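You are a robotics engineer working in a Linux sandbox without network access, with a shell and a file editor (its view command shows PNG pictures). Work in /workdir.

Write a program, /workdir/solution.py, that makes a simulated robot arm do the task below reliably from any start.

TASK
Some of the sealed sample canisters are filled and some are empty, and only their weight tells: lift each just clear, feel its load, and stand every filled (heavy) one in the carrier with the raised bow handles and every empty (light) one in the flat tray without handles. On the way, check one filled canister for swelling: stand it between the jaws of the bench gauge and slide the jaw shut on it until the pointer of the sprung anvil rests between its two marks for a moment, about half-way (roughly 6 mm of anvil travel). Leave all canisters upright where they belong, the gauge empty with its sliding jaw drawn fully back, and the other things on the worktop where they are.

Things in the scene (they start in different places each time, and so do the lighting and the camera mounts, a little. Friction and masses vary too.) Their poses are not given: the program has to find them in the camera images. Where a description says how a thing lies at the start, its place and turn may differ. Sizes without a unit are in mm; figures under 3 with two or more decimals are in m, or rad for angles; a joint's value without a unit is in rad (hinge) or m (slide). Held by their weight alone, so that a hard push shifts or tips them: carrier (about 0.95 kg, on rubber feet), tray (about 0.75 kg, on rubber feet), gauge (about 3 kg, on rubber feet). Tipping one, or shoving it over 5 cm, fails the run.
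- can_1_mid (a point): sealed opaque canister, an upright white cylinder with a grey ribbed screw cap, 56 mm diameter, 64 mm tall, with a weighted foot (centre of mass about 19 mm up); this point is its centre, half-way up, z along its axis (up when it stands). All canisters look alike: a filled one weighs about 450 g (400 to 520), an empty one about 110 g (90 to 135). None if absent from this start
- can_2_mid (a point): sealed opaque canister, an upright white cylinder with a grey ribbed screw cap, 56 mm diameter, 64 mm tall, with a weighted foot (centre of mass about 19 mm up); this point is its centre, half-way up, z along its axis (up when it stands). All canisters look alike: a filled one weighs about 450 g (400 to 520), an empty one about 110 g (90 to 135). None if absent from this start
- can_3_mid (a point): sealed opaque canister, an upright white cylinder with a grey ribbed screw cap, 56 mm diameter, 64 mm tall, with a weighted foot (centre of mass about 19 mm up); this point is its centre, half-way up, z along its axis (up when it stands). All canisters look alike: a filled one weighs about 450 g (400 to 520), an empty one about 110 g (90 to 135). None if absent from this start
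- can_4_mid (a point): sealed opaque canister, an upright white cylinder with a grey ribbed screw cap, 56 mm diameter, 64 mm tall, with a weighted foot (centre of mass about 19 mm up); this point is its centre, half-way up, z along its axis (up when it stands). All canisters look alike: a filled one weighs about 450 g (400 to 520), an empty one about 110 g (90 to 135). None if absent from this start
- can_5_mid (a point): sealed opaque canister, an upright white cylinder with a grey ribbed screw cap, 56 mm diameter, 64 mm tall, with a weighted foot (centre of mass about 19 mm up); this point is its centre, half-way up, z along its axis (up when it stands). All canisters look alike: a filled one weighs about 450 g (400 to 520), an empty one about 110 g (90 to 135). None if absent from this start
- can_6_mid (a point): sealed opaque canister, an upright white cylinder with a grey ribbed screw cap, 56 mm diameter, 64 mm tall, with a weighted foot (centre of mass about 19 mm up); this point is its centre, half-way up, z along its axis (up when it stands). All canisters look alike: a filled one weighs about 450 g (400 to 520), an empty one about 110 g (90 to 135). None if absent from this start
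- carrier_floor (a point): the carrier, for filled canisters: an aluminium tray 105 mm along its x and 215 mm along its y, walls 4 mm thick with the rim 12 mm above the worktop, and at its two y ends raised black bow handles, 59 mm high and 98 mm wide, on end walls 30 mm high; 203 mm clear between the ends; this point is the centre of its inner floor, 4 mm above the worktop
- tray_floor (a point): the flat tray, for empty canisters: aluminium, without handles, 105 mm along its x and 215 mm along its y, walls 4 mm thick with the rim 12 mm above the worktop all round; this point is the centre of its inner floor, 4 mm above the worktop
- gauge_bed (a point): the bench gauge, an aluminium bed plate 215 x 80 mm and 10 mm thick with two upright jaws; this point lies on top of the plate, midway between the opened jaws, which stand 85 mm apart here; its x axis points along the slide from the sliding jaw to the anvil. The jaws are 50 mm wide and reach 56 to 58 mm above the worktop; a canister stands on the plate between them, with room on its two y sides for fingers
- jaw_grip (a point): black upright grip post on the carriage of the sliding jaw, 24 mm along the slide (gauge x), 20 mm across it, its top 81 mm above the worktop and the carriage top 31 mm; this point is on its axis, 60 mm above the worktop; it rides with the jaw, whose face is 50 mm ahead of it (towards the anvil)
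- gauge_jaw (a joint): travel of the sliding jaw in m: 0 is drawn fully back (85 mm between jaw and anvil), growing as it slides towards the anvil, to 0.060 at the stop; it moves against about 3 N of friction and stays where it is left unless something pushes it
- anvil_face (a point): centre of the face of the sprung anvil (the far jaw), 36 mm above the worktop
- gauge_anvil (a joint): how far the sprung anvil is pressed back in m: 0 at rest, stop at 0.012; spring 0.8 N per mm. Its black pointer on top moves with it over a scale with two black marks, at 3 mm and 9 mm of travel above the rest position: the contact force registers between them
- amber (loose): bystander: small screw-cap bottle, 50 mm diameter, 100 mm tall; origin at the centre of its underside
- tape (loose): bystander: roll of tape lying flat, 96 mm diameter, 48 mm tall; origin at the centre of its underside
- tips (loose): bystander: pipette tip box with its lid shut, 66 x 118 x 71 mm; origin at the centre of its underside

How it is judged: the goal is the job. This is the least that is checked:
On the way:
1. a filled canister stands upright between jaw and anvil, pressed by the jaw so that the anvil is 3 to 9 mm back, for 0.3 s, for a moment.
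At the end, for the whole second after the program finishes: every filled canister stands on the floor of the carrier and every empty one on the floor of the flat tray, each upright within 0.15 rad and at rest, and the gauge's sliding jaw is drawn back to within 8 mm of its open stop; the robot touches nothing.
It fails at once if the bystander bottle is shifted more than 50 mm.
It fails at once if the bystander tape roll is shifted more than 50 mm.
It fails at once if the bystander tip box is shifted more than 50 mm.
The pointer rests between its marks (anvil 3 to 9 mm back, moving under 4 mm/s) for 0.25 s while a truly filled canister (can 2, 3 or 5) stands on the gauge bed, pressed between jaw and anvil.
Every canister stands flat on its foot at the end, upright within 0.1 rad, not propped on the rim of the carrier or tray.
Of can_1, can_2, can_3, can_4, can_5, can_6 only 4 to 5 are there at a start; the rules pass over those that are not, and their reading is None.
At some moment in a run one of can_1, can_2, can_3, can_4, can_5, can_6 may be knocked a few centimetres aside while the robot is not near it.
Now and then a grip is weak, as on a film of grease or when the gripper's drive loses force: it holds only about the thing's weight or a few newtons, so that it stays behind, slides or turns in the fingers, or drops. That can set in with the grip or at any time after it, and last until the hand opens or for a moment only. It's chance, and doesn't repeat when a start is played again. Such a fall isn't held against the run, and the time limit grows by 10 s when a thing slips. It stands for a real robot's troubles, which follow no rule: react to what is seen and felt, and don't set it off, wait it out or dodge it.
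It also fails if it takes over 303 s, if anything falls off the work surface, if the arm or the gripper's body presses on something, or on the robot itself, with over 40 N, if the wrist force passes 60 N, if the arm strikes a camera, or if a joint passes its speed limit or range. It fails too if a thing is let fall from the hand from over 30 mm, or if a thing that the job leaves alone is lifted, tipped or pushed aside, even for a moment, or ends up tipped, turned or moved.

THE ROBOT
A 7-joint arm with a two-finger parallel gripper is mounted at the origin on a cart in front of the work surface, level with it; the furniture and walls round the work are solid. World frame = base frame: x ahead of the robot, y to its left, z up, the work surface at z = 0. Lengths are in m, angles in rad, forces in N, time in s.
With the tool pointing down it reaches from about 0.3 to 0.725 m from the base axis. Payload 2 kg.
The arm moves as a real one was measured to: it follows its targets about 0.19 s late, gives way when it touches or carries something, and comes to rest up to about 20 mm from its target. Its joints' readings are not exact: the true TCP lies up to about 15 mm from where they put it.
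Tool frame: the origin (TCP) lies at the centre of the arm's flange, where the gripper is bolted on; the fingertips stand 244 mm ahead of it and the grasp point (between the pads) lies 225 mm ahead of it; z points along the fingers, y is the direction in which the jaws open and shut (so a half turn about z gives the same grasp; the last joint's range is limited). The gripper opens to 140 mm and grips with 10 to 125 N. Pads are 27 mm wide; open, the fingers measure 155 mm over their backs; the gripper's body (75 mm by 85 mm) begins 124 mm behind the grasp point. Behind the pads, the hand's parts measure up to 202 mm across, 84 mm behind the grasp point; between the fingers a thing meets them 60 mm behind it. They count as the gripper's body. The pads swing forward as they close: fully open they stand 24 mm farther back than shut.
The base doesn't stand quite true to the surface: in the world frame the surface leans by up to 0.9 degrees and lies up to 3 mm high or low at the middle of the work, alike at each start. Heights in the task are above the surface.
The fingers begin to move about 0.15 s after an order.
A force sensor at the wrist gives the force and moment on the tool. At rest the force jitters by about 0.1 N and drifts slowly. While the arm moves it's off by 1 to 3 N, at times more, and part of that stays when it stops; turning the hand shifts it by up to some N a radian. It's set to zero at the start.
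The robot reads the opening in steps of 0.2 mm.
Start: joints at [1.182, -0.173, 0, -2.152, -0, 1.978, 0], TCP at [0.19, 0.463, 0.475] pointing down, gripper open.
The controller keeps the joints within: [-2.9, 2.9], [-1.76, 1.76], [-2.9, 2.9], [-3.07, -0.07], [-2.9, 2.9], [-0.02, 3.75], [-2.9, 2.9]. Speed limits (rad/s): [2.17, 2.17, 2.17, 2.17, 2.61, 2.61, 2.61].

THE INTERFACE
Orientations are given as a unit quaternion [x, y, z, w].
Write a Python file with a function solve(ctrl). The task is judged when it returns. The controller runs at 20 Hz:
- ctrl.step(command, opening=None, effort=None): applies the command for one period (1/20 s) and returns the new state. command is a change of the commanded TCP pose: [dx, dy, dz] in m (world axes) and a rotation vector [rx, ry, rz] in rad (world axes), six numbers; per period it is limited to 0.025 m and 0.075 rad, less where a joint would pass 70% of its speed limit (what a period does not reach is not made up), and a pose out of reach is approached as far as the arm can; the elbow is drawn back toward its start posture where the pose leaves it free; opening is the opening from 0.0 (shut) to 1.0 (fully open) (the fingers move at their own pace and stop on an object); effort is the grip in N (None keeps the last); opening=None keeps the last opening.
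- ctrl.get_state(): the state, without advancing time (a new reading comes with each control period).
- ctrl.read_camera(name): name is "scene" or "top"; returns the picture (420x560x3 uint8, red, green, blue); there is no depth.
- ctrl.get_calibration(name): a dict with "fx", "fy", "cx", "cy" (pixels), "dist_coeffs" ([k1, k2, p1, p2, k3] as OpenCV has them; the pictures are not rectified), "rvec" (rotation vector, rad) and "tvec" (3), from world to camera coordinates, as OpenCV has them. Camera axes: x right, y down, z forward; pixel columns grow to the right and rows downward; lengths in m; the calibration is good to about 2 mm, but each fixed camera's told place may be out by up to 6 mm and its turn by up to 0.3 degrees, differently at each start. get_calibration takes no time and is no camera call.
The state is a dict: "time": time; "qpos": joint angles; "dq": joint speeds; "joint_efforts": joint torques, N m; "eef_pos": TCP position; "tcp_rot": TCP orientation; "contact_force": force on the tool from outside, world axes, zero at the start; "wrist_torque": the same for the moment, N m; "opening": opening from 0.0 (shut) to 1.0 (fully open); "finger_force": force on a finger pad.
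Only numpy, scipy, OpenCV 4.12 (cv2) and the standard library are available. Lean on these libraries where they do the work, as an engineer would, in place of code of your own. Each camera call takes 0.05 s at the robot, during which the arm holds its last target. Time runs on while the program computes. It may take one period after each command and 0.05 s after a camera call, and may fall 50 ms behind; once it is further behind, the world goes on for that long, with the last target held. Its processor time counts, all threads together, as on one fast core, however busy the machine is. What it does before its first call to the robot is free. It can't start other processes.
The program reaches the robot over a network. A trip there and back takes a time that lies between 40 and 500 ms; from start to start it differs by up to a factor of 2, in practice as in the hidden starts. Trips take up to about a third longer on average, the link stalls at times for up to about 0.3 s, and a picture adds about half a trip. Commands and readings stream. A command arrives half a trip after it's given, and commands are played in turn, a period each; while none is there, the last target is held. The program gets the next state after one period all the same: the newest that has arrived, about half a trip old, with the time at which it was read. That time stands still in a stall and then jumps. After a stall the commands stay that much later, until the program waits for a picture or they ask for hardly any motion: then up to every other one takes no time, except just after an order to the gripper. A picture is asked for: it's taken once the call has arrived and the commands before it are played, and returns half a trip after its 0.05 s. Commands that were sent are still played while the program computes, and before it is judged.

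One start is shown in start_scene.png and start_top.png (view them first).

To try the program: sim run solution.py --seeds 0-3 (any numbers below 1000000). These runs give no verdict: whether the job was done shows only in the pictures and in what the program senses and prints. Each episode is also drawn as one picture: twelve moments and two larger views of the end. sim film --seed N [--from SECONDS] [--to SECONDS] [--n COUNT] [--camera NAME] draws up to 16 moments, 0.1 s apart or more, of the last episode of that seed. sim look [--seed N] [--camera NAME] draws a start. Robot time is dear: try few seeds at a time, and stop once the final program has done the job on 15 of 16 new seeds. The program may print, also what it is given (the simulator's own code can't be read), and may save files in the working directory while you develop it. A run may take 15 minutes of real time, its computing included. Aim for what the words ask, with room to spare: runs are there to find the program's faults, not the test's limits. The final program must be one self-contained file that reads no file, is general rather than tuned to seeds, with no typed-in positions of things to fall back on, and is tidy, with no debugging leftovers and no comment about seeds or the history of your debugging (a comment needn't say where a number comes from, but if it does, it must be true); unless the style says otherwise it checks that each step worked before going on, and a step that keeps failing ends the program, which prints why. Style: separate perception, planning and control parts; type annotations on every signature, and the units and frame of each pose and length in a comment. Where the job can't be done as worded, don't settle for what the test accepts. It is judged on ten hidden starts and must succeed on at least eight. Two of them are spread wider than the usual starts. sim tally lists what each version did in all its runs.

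```bash
cd /workdir; ls -la; sim --help; nproc; python3 -V
```

View /workdir/start_scene.png

View /workdir/start_top.png

```text
total 668
drwxr-xr-x  3 agent agent   4096 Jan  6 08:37 .
drwxr-xr-x 23 root  root    4096 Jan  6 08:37 ..
drwxr-xr-x  2 agent agent   4096 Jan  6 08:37 pics
-rw-r--r--  1 agent agent 356232 Jan  1  1970 start_scene.png
-rw-r--r--  1 agent agent 312018 Jan  1  1970 start_top.png
usage: sim [-h] {run,look,film,tally} ...

positional arguments:
  {run,look,film,tally}

options:
  -h, --help            show this help message and exit
4
Python 3.13.15
```

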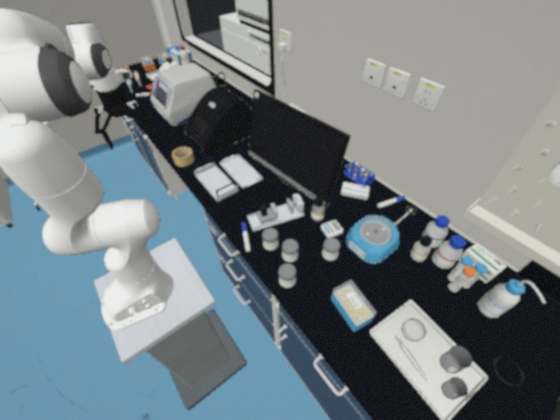

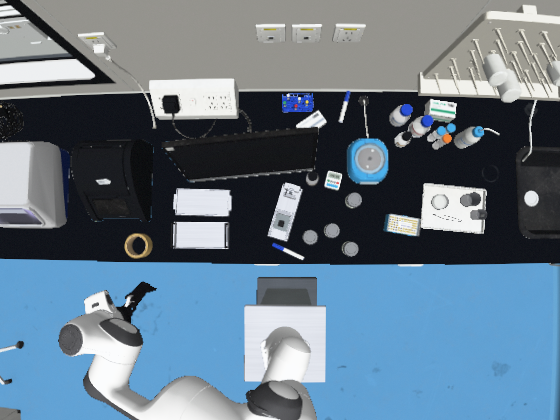

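```bash
cd /workdir; ls -la pics; for c in run look film tally; do sim $c --help; done; python3 -c "import cv2,scipy,numpy;print(cv2.__version__,scipy.__version__,numpy.__version__)"; pip list 2>/dev/null; sim look --seed 1
```

```bash
cd /workdir; python3 -c "
import cv2
a=cv2.imread('start_top.png')[140:280,110:430];b=cv2.imread('start_scene.png')[130:340,160:400]
cv2.imwrite('/tmp/a.png',cv2.resize(a,None,fx=5,fy=5,interpolation=cv2.INTER_CUBIC))
cv2.imwrite('/tmp/b.png',cv2.resize(b,None,fx=5,fy=5,interpolation=cv2.INTER_CUBIC))"
```

View /tmp/a.png

View /tmp/b.png

```text
total 8
drwxr-xr-x 2 agent agent 4096 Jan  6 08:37 .
drwxr-xr-x 3 agent agent 4096 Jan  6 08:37 ..
usage: sim run [-h] [--seeds SEEDS] [--film] program

positional arguments:
  program

options:
  -h, --help     show this help message and exit
  --seeds SEEDS
  --film
usage: sim look [-h] [--seed SEED] [--camera CAMERA]

options:
  -h, --help       show this help message and exit
  --seed SEED
  --camera CAMERA
usage: sim film [-h] [--seed SEED] [--from START] [--to STOP] [--n N]
                [--camera CAMERA]

options:
  -h, --help       show this help message and exit
  --seed SEED
  --from START
  --to STOP
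  --n N
  --camera CAMERA
usage: sim tally [-h] [program]

positional arguments:
  program

options:
  -h, --help  show this help message and exit
4.12.0 1.16.1 2.3.5
picture: /workdir/pics/look_1.png
```

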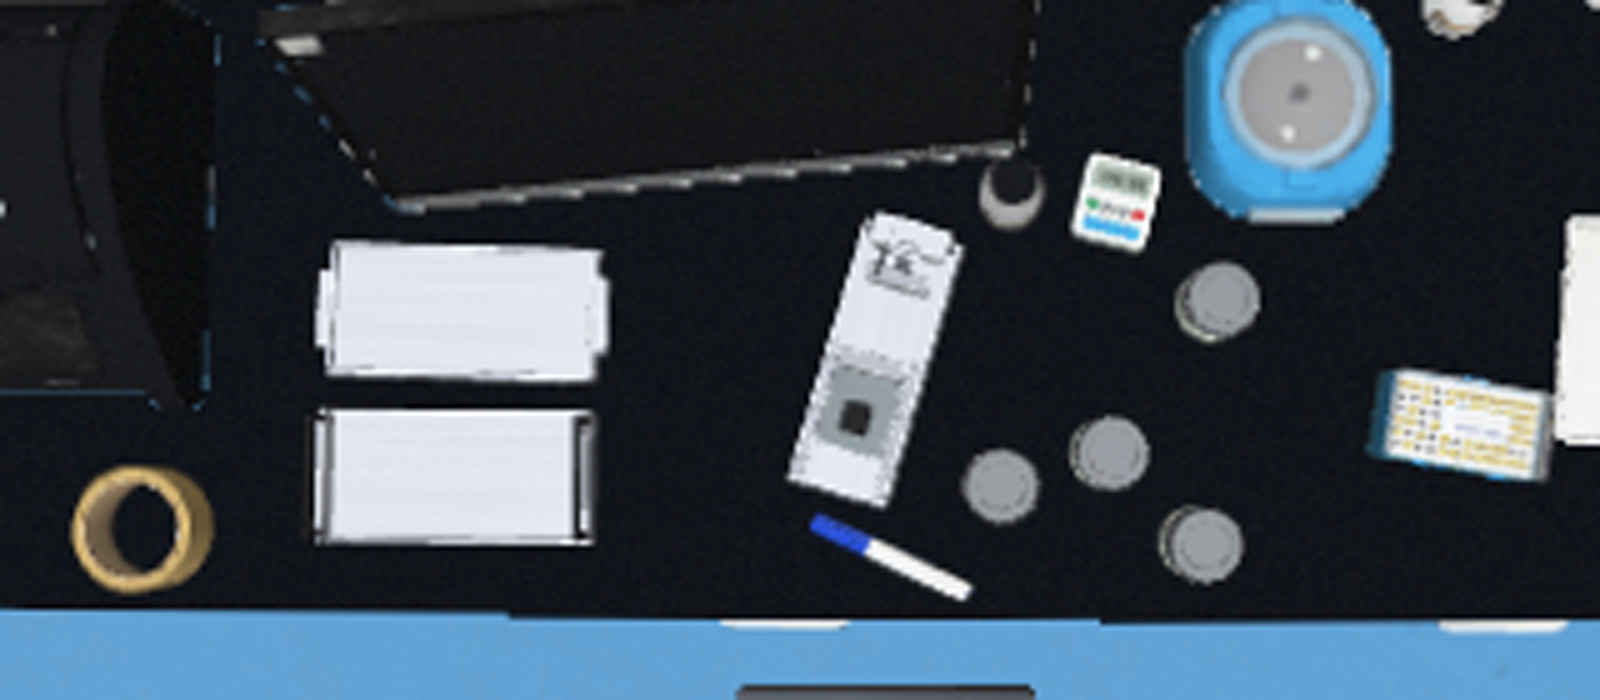

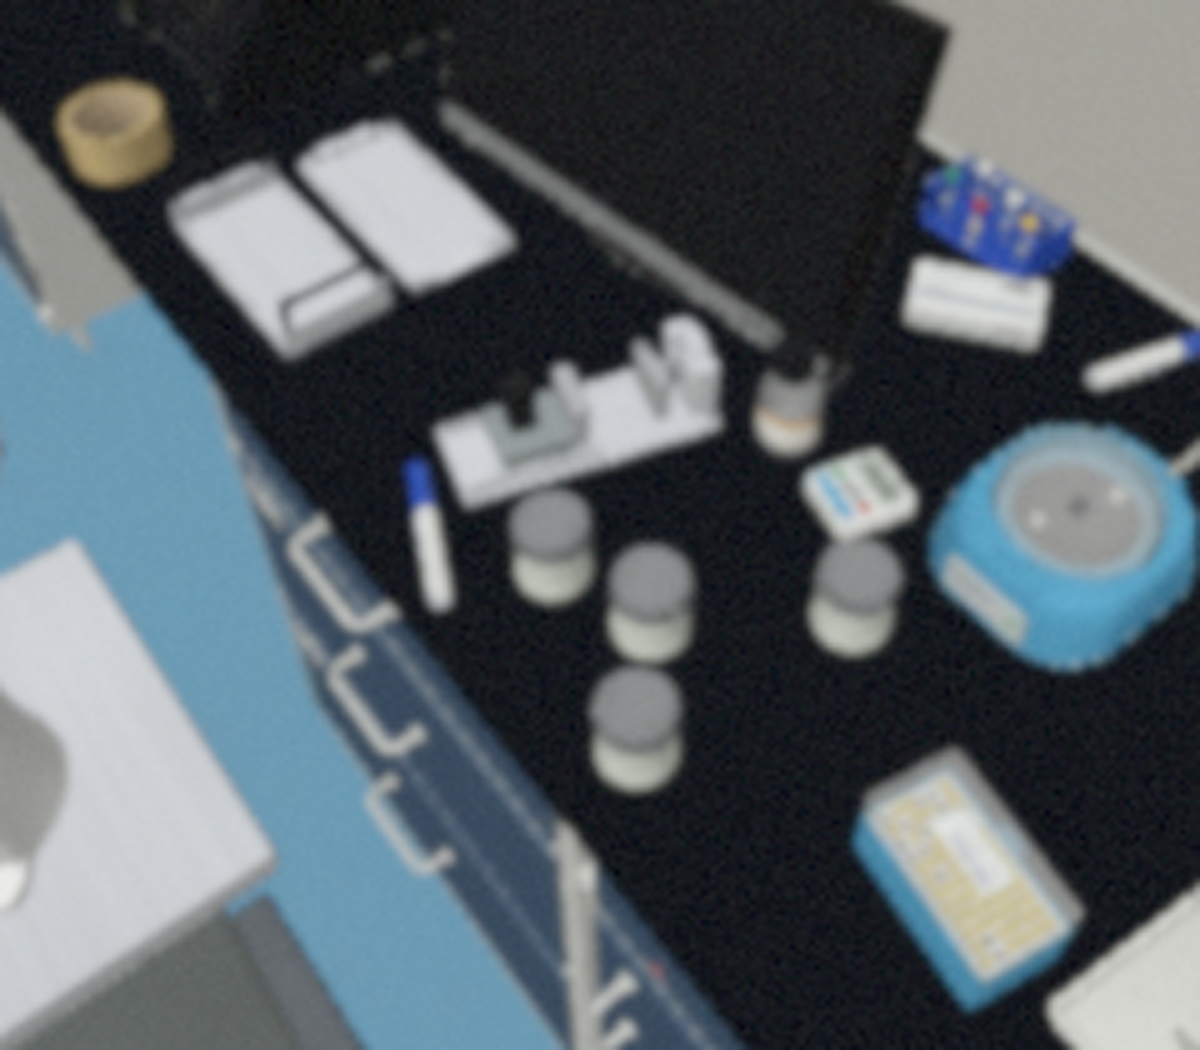

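```bash
cd /workdir; mkdir -p data; cat > cap.py <<'E'
import numpy as np, pickle, os, time
def solve(ctrl):
    d={'cal':{n:ctrl.get_calibration(n) for n in('top','scene')},'st':ctrl.get_state(),'img':{'top':[],'scene':[]}}
    for n in('top','scene','top','scene'):
        d['img'][n].append(ctrl.read_camera(n)); print(ctrl.get_state()['time'])
    k=time.time_ns()
    print(k,d['cal'],d['st'])
    pickle.dump(d,open(f'/workdir/data/cap_{k}.pkl','wb'))
E
time sim run cap.py --seeds 0-1; ls data pics
```

View /workdir/pics/look_1.png

```text
seed 0: ran (2.13 s)
  peaks (forces smoothed over 0.04 s; joint_speed as a share of its limit): {'wrist_N': 0.04, 'joint_speed': 0.0}
  printed:
    0.15
    0.3667
    0.5667
    0.775
    1799224841787825469 {'top': {'fx': 356.5647185297177, 'fy': 356.5647185297177, 'cx': 281.6615148652462, 'cy': 209.62810539865865, 'dist_coeffs': array([-0.08615996,  0.        ,  0.        ,  0.        ,  0.        ]), 'rvec': array([ 2.18526125, -2.17961116,  0.07750941]), 'tvec': array([0.01154585, 0.52730388, 1.3454291 ])}, 'scene': {'fx': 280.76577531255606, 'fy': 280.76577531255606, 'cx': 278.9262758081218, 'cy': 207.96855270602535, 'dist_coeffs': array([-0.01354571,  0.        ,  0.        ,  0.        ,  0.        ]), 'rvec': array([ 2.29105319, -0.72285672,  0.26028526]), 'tvec': array([-0.41643434,  0.24763134,  0.93462079])}} {'time': 0.0, 'qpos': array([ 1.18199226e+00, -1.70587123e-01,  1.47462451e-05, -2.15259272e+00,
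           -2.67693917e-07,  1.97839166e+00,  1.43879357e-05]), 'dq': array([-0.0035758 , -0.00149989, -0.00339795, -0.00067575,  0.00147613,
            0.00603869,  0.00030176]), 'joint_efforts': array([ 1.25005117e-01, -2.64444832e+01, -1.61907356e-02,  2.41553308e+01,
            6.51207748e-01,  2.61422487e+00, -2.80616189e-02]), 'eef_pos': array([0.1896237 , 0.46290346, 0.4732662 ]), 'tcp_rot': array([ 0.83038464,  0.55718766, -0.0014997 ,  0.00100798]), 'contact_force': array([0., 0., 0.]), 'wrist_torque': array([-0.00152784, -0.00098826, -0.00229811]), 'finger_force': 0.0, 'opening': 0.9999428571428571}
seed 1: ran (2.18 s)
  peaks (forces smoothed over 0.04 s; joint_speed as a share of its limit): {'wrist_N': 0.04, 'joint_speed': 0.0}
  printed:
    0.15
    0.375
    0.6083
    0.825
    1799224840723022667 {'top': {'fx': 356.5647185297177, 'fy': 356.5647185297177, 'cx': 281.6615148652462, 'cy': 209.62810539865865, 'dist_coeffs': array([-0.08615996,  0.        ,  0.        ,  0.        ,  0.        ]), 'rvec': array([ 2.17605339, -2.21846272,  0.05604657]), 'tvec': array([0.00471708, 0.49359601, 1.35350374])}, 'scene': {'fx': 280.76577531255606, 'fy': 280.76577531255606, 'cx': 278.9262758081218, 'cy': 207.96855270602535, 'dist_coeffs': array([-0.01354571,  0.        ,  0.        ,  0.        ,  0.        ]), 'rvec': array([ 2.29044644, -0.709049  ,  0.28636305]), 'tvec': array([-0.43625386,  0.26771786,  0.91204866])}} {'time': 0.0, 'qpos': array([ 1.18200156e+00, -1.70578601e-01,  1.77774011e-06, -2.15260198e+00,
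            2.35920453e-06,  1.97841626e+00, -3.99253333e-06]), 'dq': array([-0.00304857, -0.00016093,  0.00348074,  0.0024433 ,  0.00192871,
            0.00330198,  0.0013347 ]), 'joint_efforts': array([ 1.27918179e-01, -2.64228072e+01, -5.77031397e-03,  2.41811336e+01,
            6.70516414e-01,  2.62254995e+00, -2.84010061e-02]), 'eef_pos': array([0.18962625, 0.46290471, 0.47325972]), 'tcp_rot': array([ 0.83038078,  0.55719342, -0.00149816,  0.00100415]), 'contact_force': array([0., 0., 0.]), 'wrist_torque': array([ 0.0022678 , -0.00518863,  0.00153511]), 'finger_force': 0.0, 'opening': 0.9999428571428571}
2 run
data:
cap_1799224840723022667.pkl
cap_1799224841787825469.pkl

pics:
look_1.png

real	0m5.373s
user	0m0.030s
sys	0m0.006s
```

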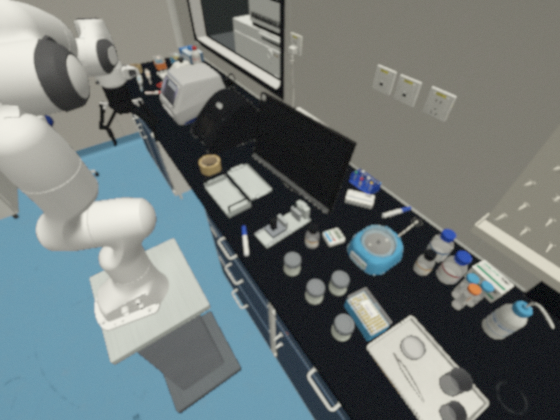

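```bash
cd /workdir; rm data/*; cat > cap.py <<'E'
import numpy as np, pickle, os, time
def solve(ctrl):
    d={'cal':{n:ctrl.get_calibration(n) for n in('top','scene')},'st':ctrl.get_state(),'img':{'top':[],'scene':[]}}
    for n in('top','scene','top'):
        d['img'][n].append(ctrl.read_camera(n))
    k=time.time_ns()
    print('KEY',k,ctrl.get_state()['time'])
    pickle.dump(d,open(f'/workdir/data/cap_{k}.pkl','wb'))
E
sim run cap.py --seeds 0-23 > cap.log; cat > ren.py <<'E'
import re,os,sys
s=None
for l in open('cap.log'):
    m=re.match(r'seed (\d+)',l)
    if m:s=int(m[1])
    m=re.search(r'KEY (\d+) (.*)',l)
    if m: os.rename(f'data/cap_{m[1]}.pkl',f'data/s{s}.pkl'); print(s,m[2],end='; ')
E
python3 ren.py
cat > viz.py <<'E'
import cv2,numpy as np,pickle
def load(s): return pickle.load(open(f'/workdir/data/s{s}.pkl','rb'))
def proj(c,P):
    K=np.array([[c['fx'],0,c['cx']],[0,c['fy'],c['cy']],[0,0,1]])
    return cv2.projectPoints(np.asarray(P,float).reshape(-1,3),c['rvec'],c['tvec'],K,c['dist_coeffs'])[0].reshape(np.shape(P)[:-1]+(2,))
def ortho(img,c,z,x=(.28,.82),y=(-.6,.65),res=.002):
    X,Y=np.meshgrid(np.arange(x[1],x[0],-res),np.arange(y[1],y[0],-res),indexing='ij')
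    uv=proj(c,np.stack([X,Y,X*0+z],-1)).astype(np.float32)
    return cv2.remap(img,uv[...,0],uv[...,1],cv2.INTER_CUBIC)
E
python3 -c "
from viz import *
for b in range(2):
  L=[]
  for s in range(12*b,12*b+12):
    d=load(s);o=ortho(d['img']['top'][0],d['cal']['top'],0.01).copy();cv2.putText(o,str(s),(5,20),0,.7,(255,255,0),2);L.append(o)
  cv2.imwrite(f'/tmp/m{b}.png',np.vstack([np.hstack(L[i:i+3]) for i in range(0,12,3)])[...,::-1])
for s in range(5):
  d=load(s)
  for n in d['cal']:
    c=d['cal'][n];print(n,-cv2.Rodrigues(c['rvec'])[0].T@c['tvec'])
"
```

View /tmp/m0.png

View /tmp/m1.png

```text
0 0.5667; 1 0.6083; 2 0.5833; 3 0.625; 4 0.4083; 5 0.65; 6 0.475; 7 0.5333; 8 0.4083; 9 0.4667; 10 0.4917; 11 0.55; 12 0.55; 13 0.5833; 14 0.5667; 15 0.4083; 16 0.5083; 17 0.4083; 18 0.5667; 19 0.7167; 20 0.6417; 21 0.4083; 22 0.4167; 23 0.5; top [0.42661307 0.00893442 1.38068231]
scene [ 0.09562264 -0.62473349  0.84191403]
top [ 0.4264228  -0.00173686  1.37615124]
scene [ 0.11177317 -0.60636052  0.84478205]
top [ 0.41248067 -0.00938487  1.40488487]
scene [ 0.09089397 -0.62507021  0.85046993]
top [ 0.42776834 -0.00978944  1.39991347]
scene [ 0.10041481 -0.61341261  0.85485481]
top [ 0.42833291 -0.00252411  1.37268845]
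scene [ 0.1062949  -0.60199859  0.86616336]
```

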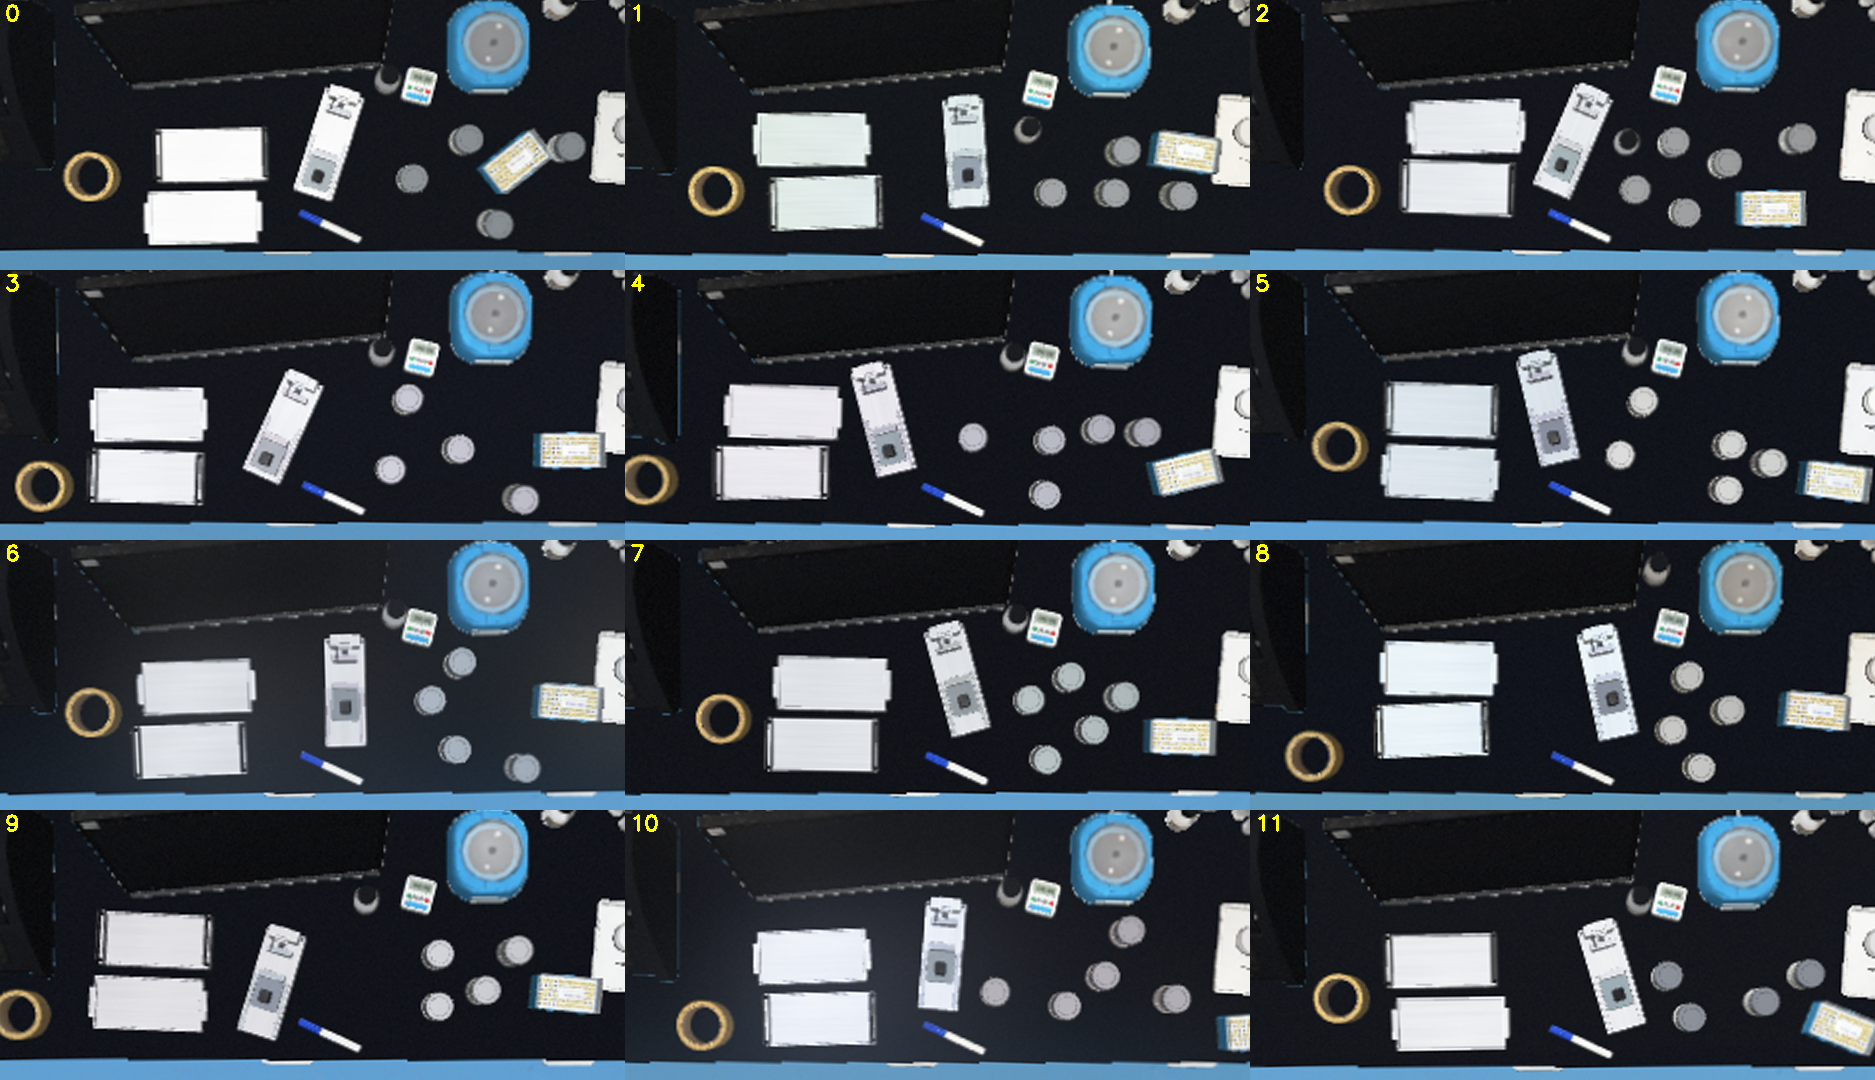

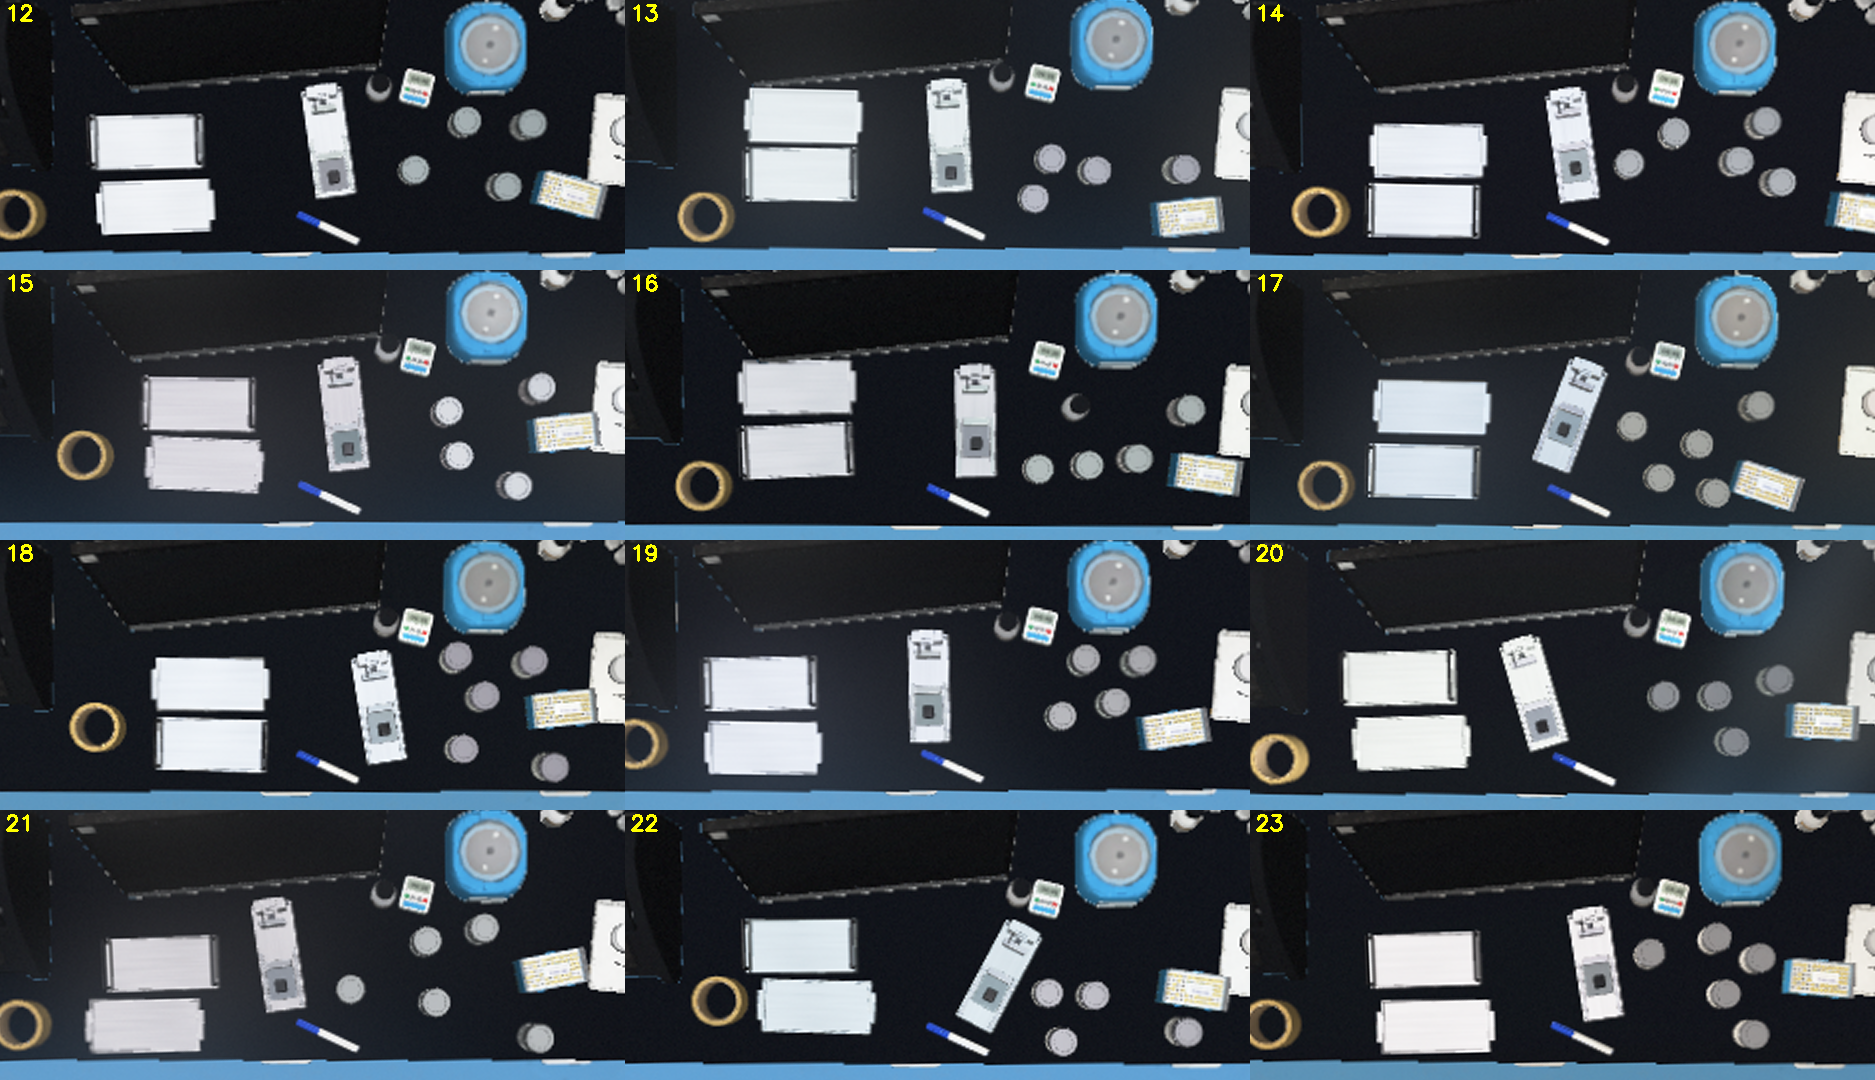

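```bash
cd /workdir; python3 -c "
from viz import *
d=load(6)
a=d['img']['top'][0][110:200,150:340];b=d['img']['scene'][0][70:230,200:390]
g=lambda i:(255*(i/255.)**.5).astype(np.uint8)
cv2.imwrite('/tmp/a.png',np.vstack([cv2.resize(g(a),None,fx=6,fy=6,interpolation=cv2.INTER_CUBIC),cv2.resize(g(b),None,fx=6,fy=6,interpolation=cv2.INTER_CUBIC)])[...,::-1])
L=[]
for s in (0,1,6,9,12,16):
  d=load(s);im=np.mean(d['img']['top'],0).astype(np.uint8)
  L.append(np.vstack([ortho(im,d['cal']['top'],.03,(.39,.68),(-.13,.17),.0005)[:,:],ortho(d['img']['scene'][0],d['cal']['scene'],.01,(.39,.74),(-.13,.17),.0005)]))
cv2.imwrite('/tmp/b.png',np.hstack(L[:3])[...,::-1])
"
```

View /tmp/a.png

View /tmp/b.png

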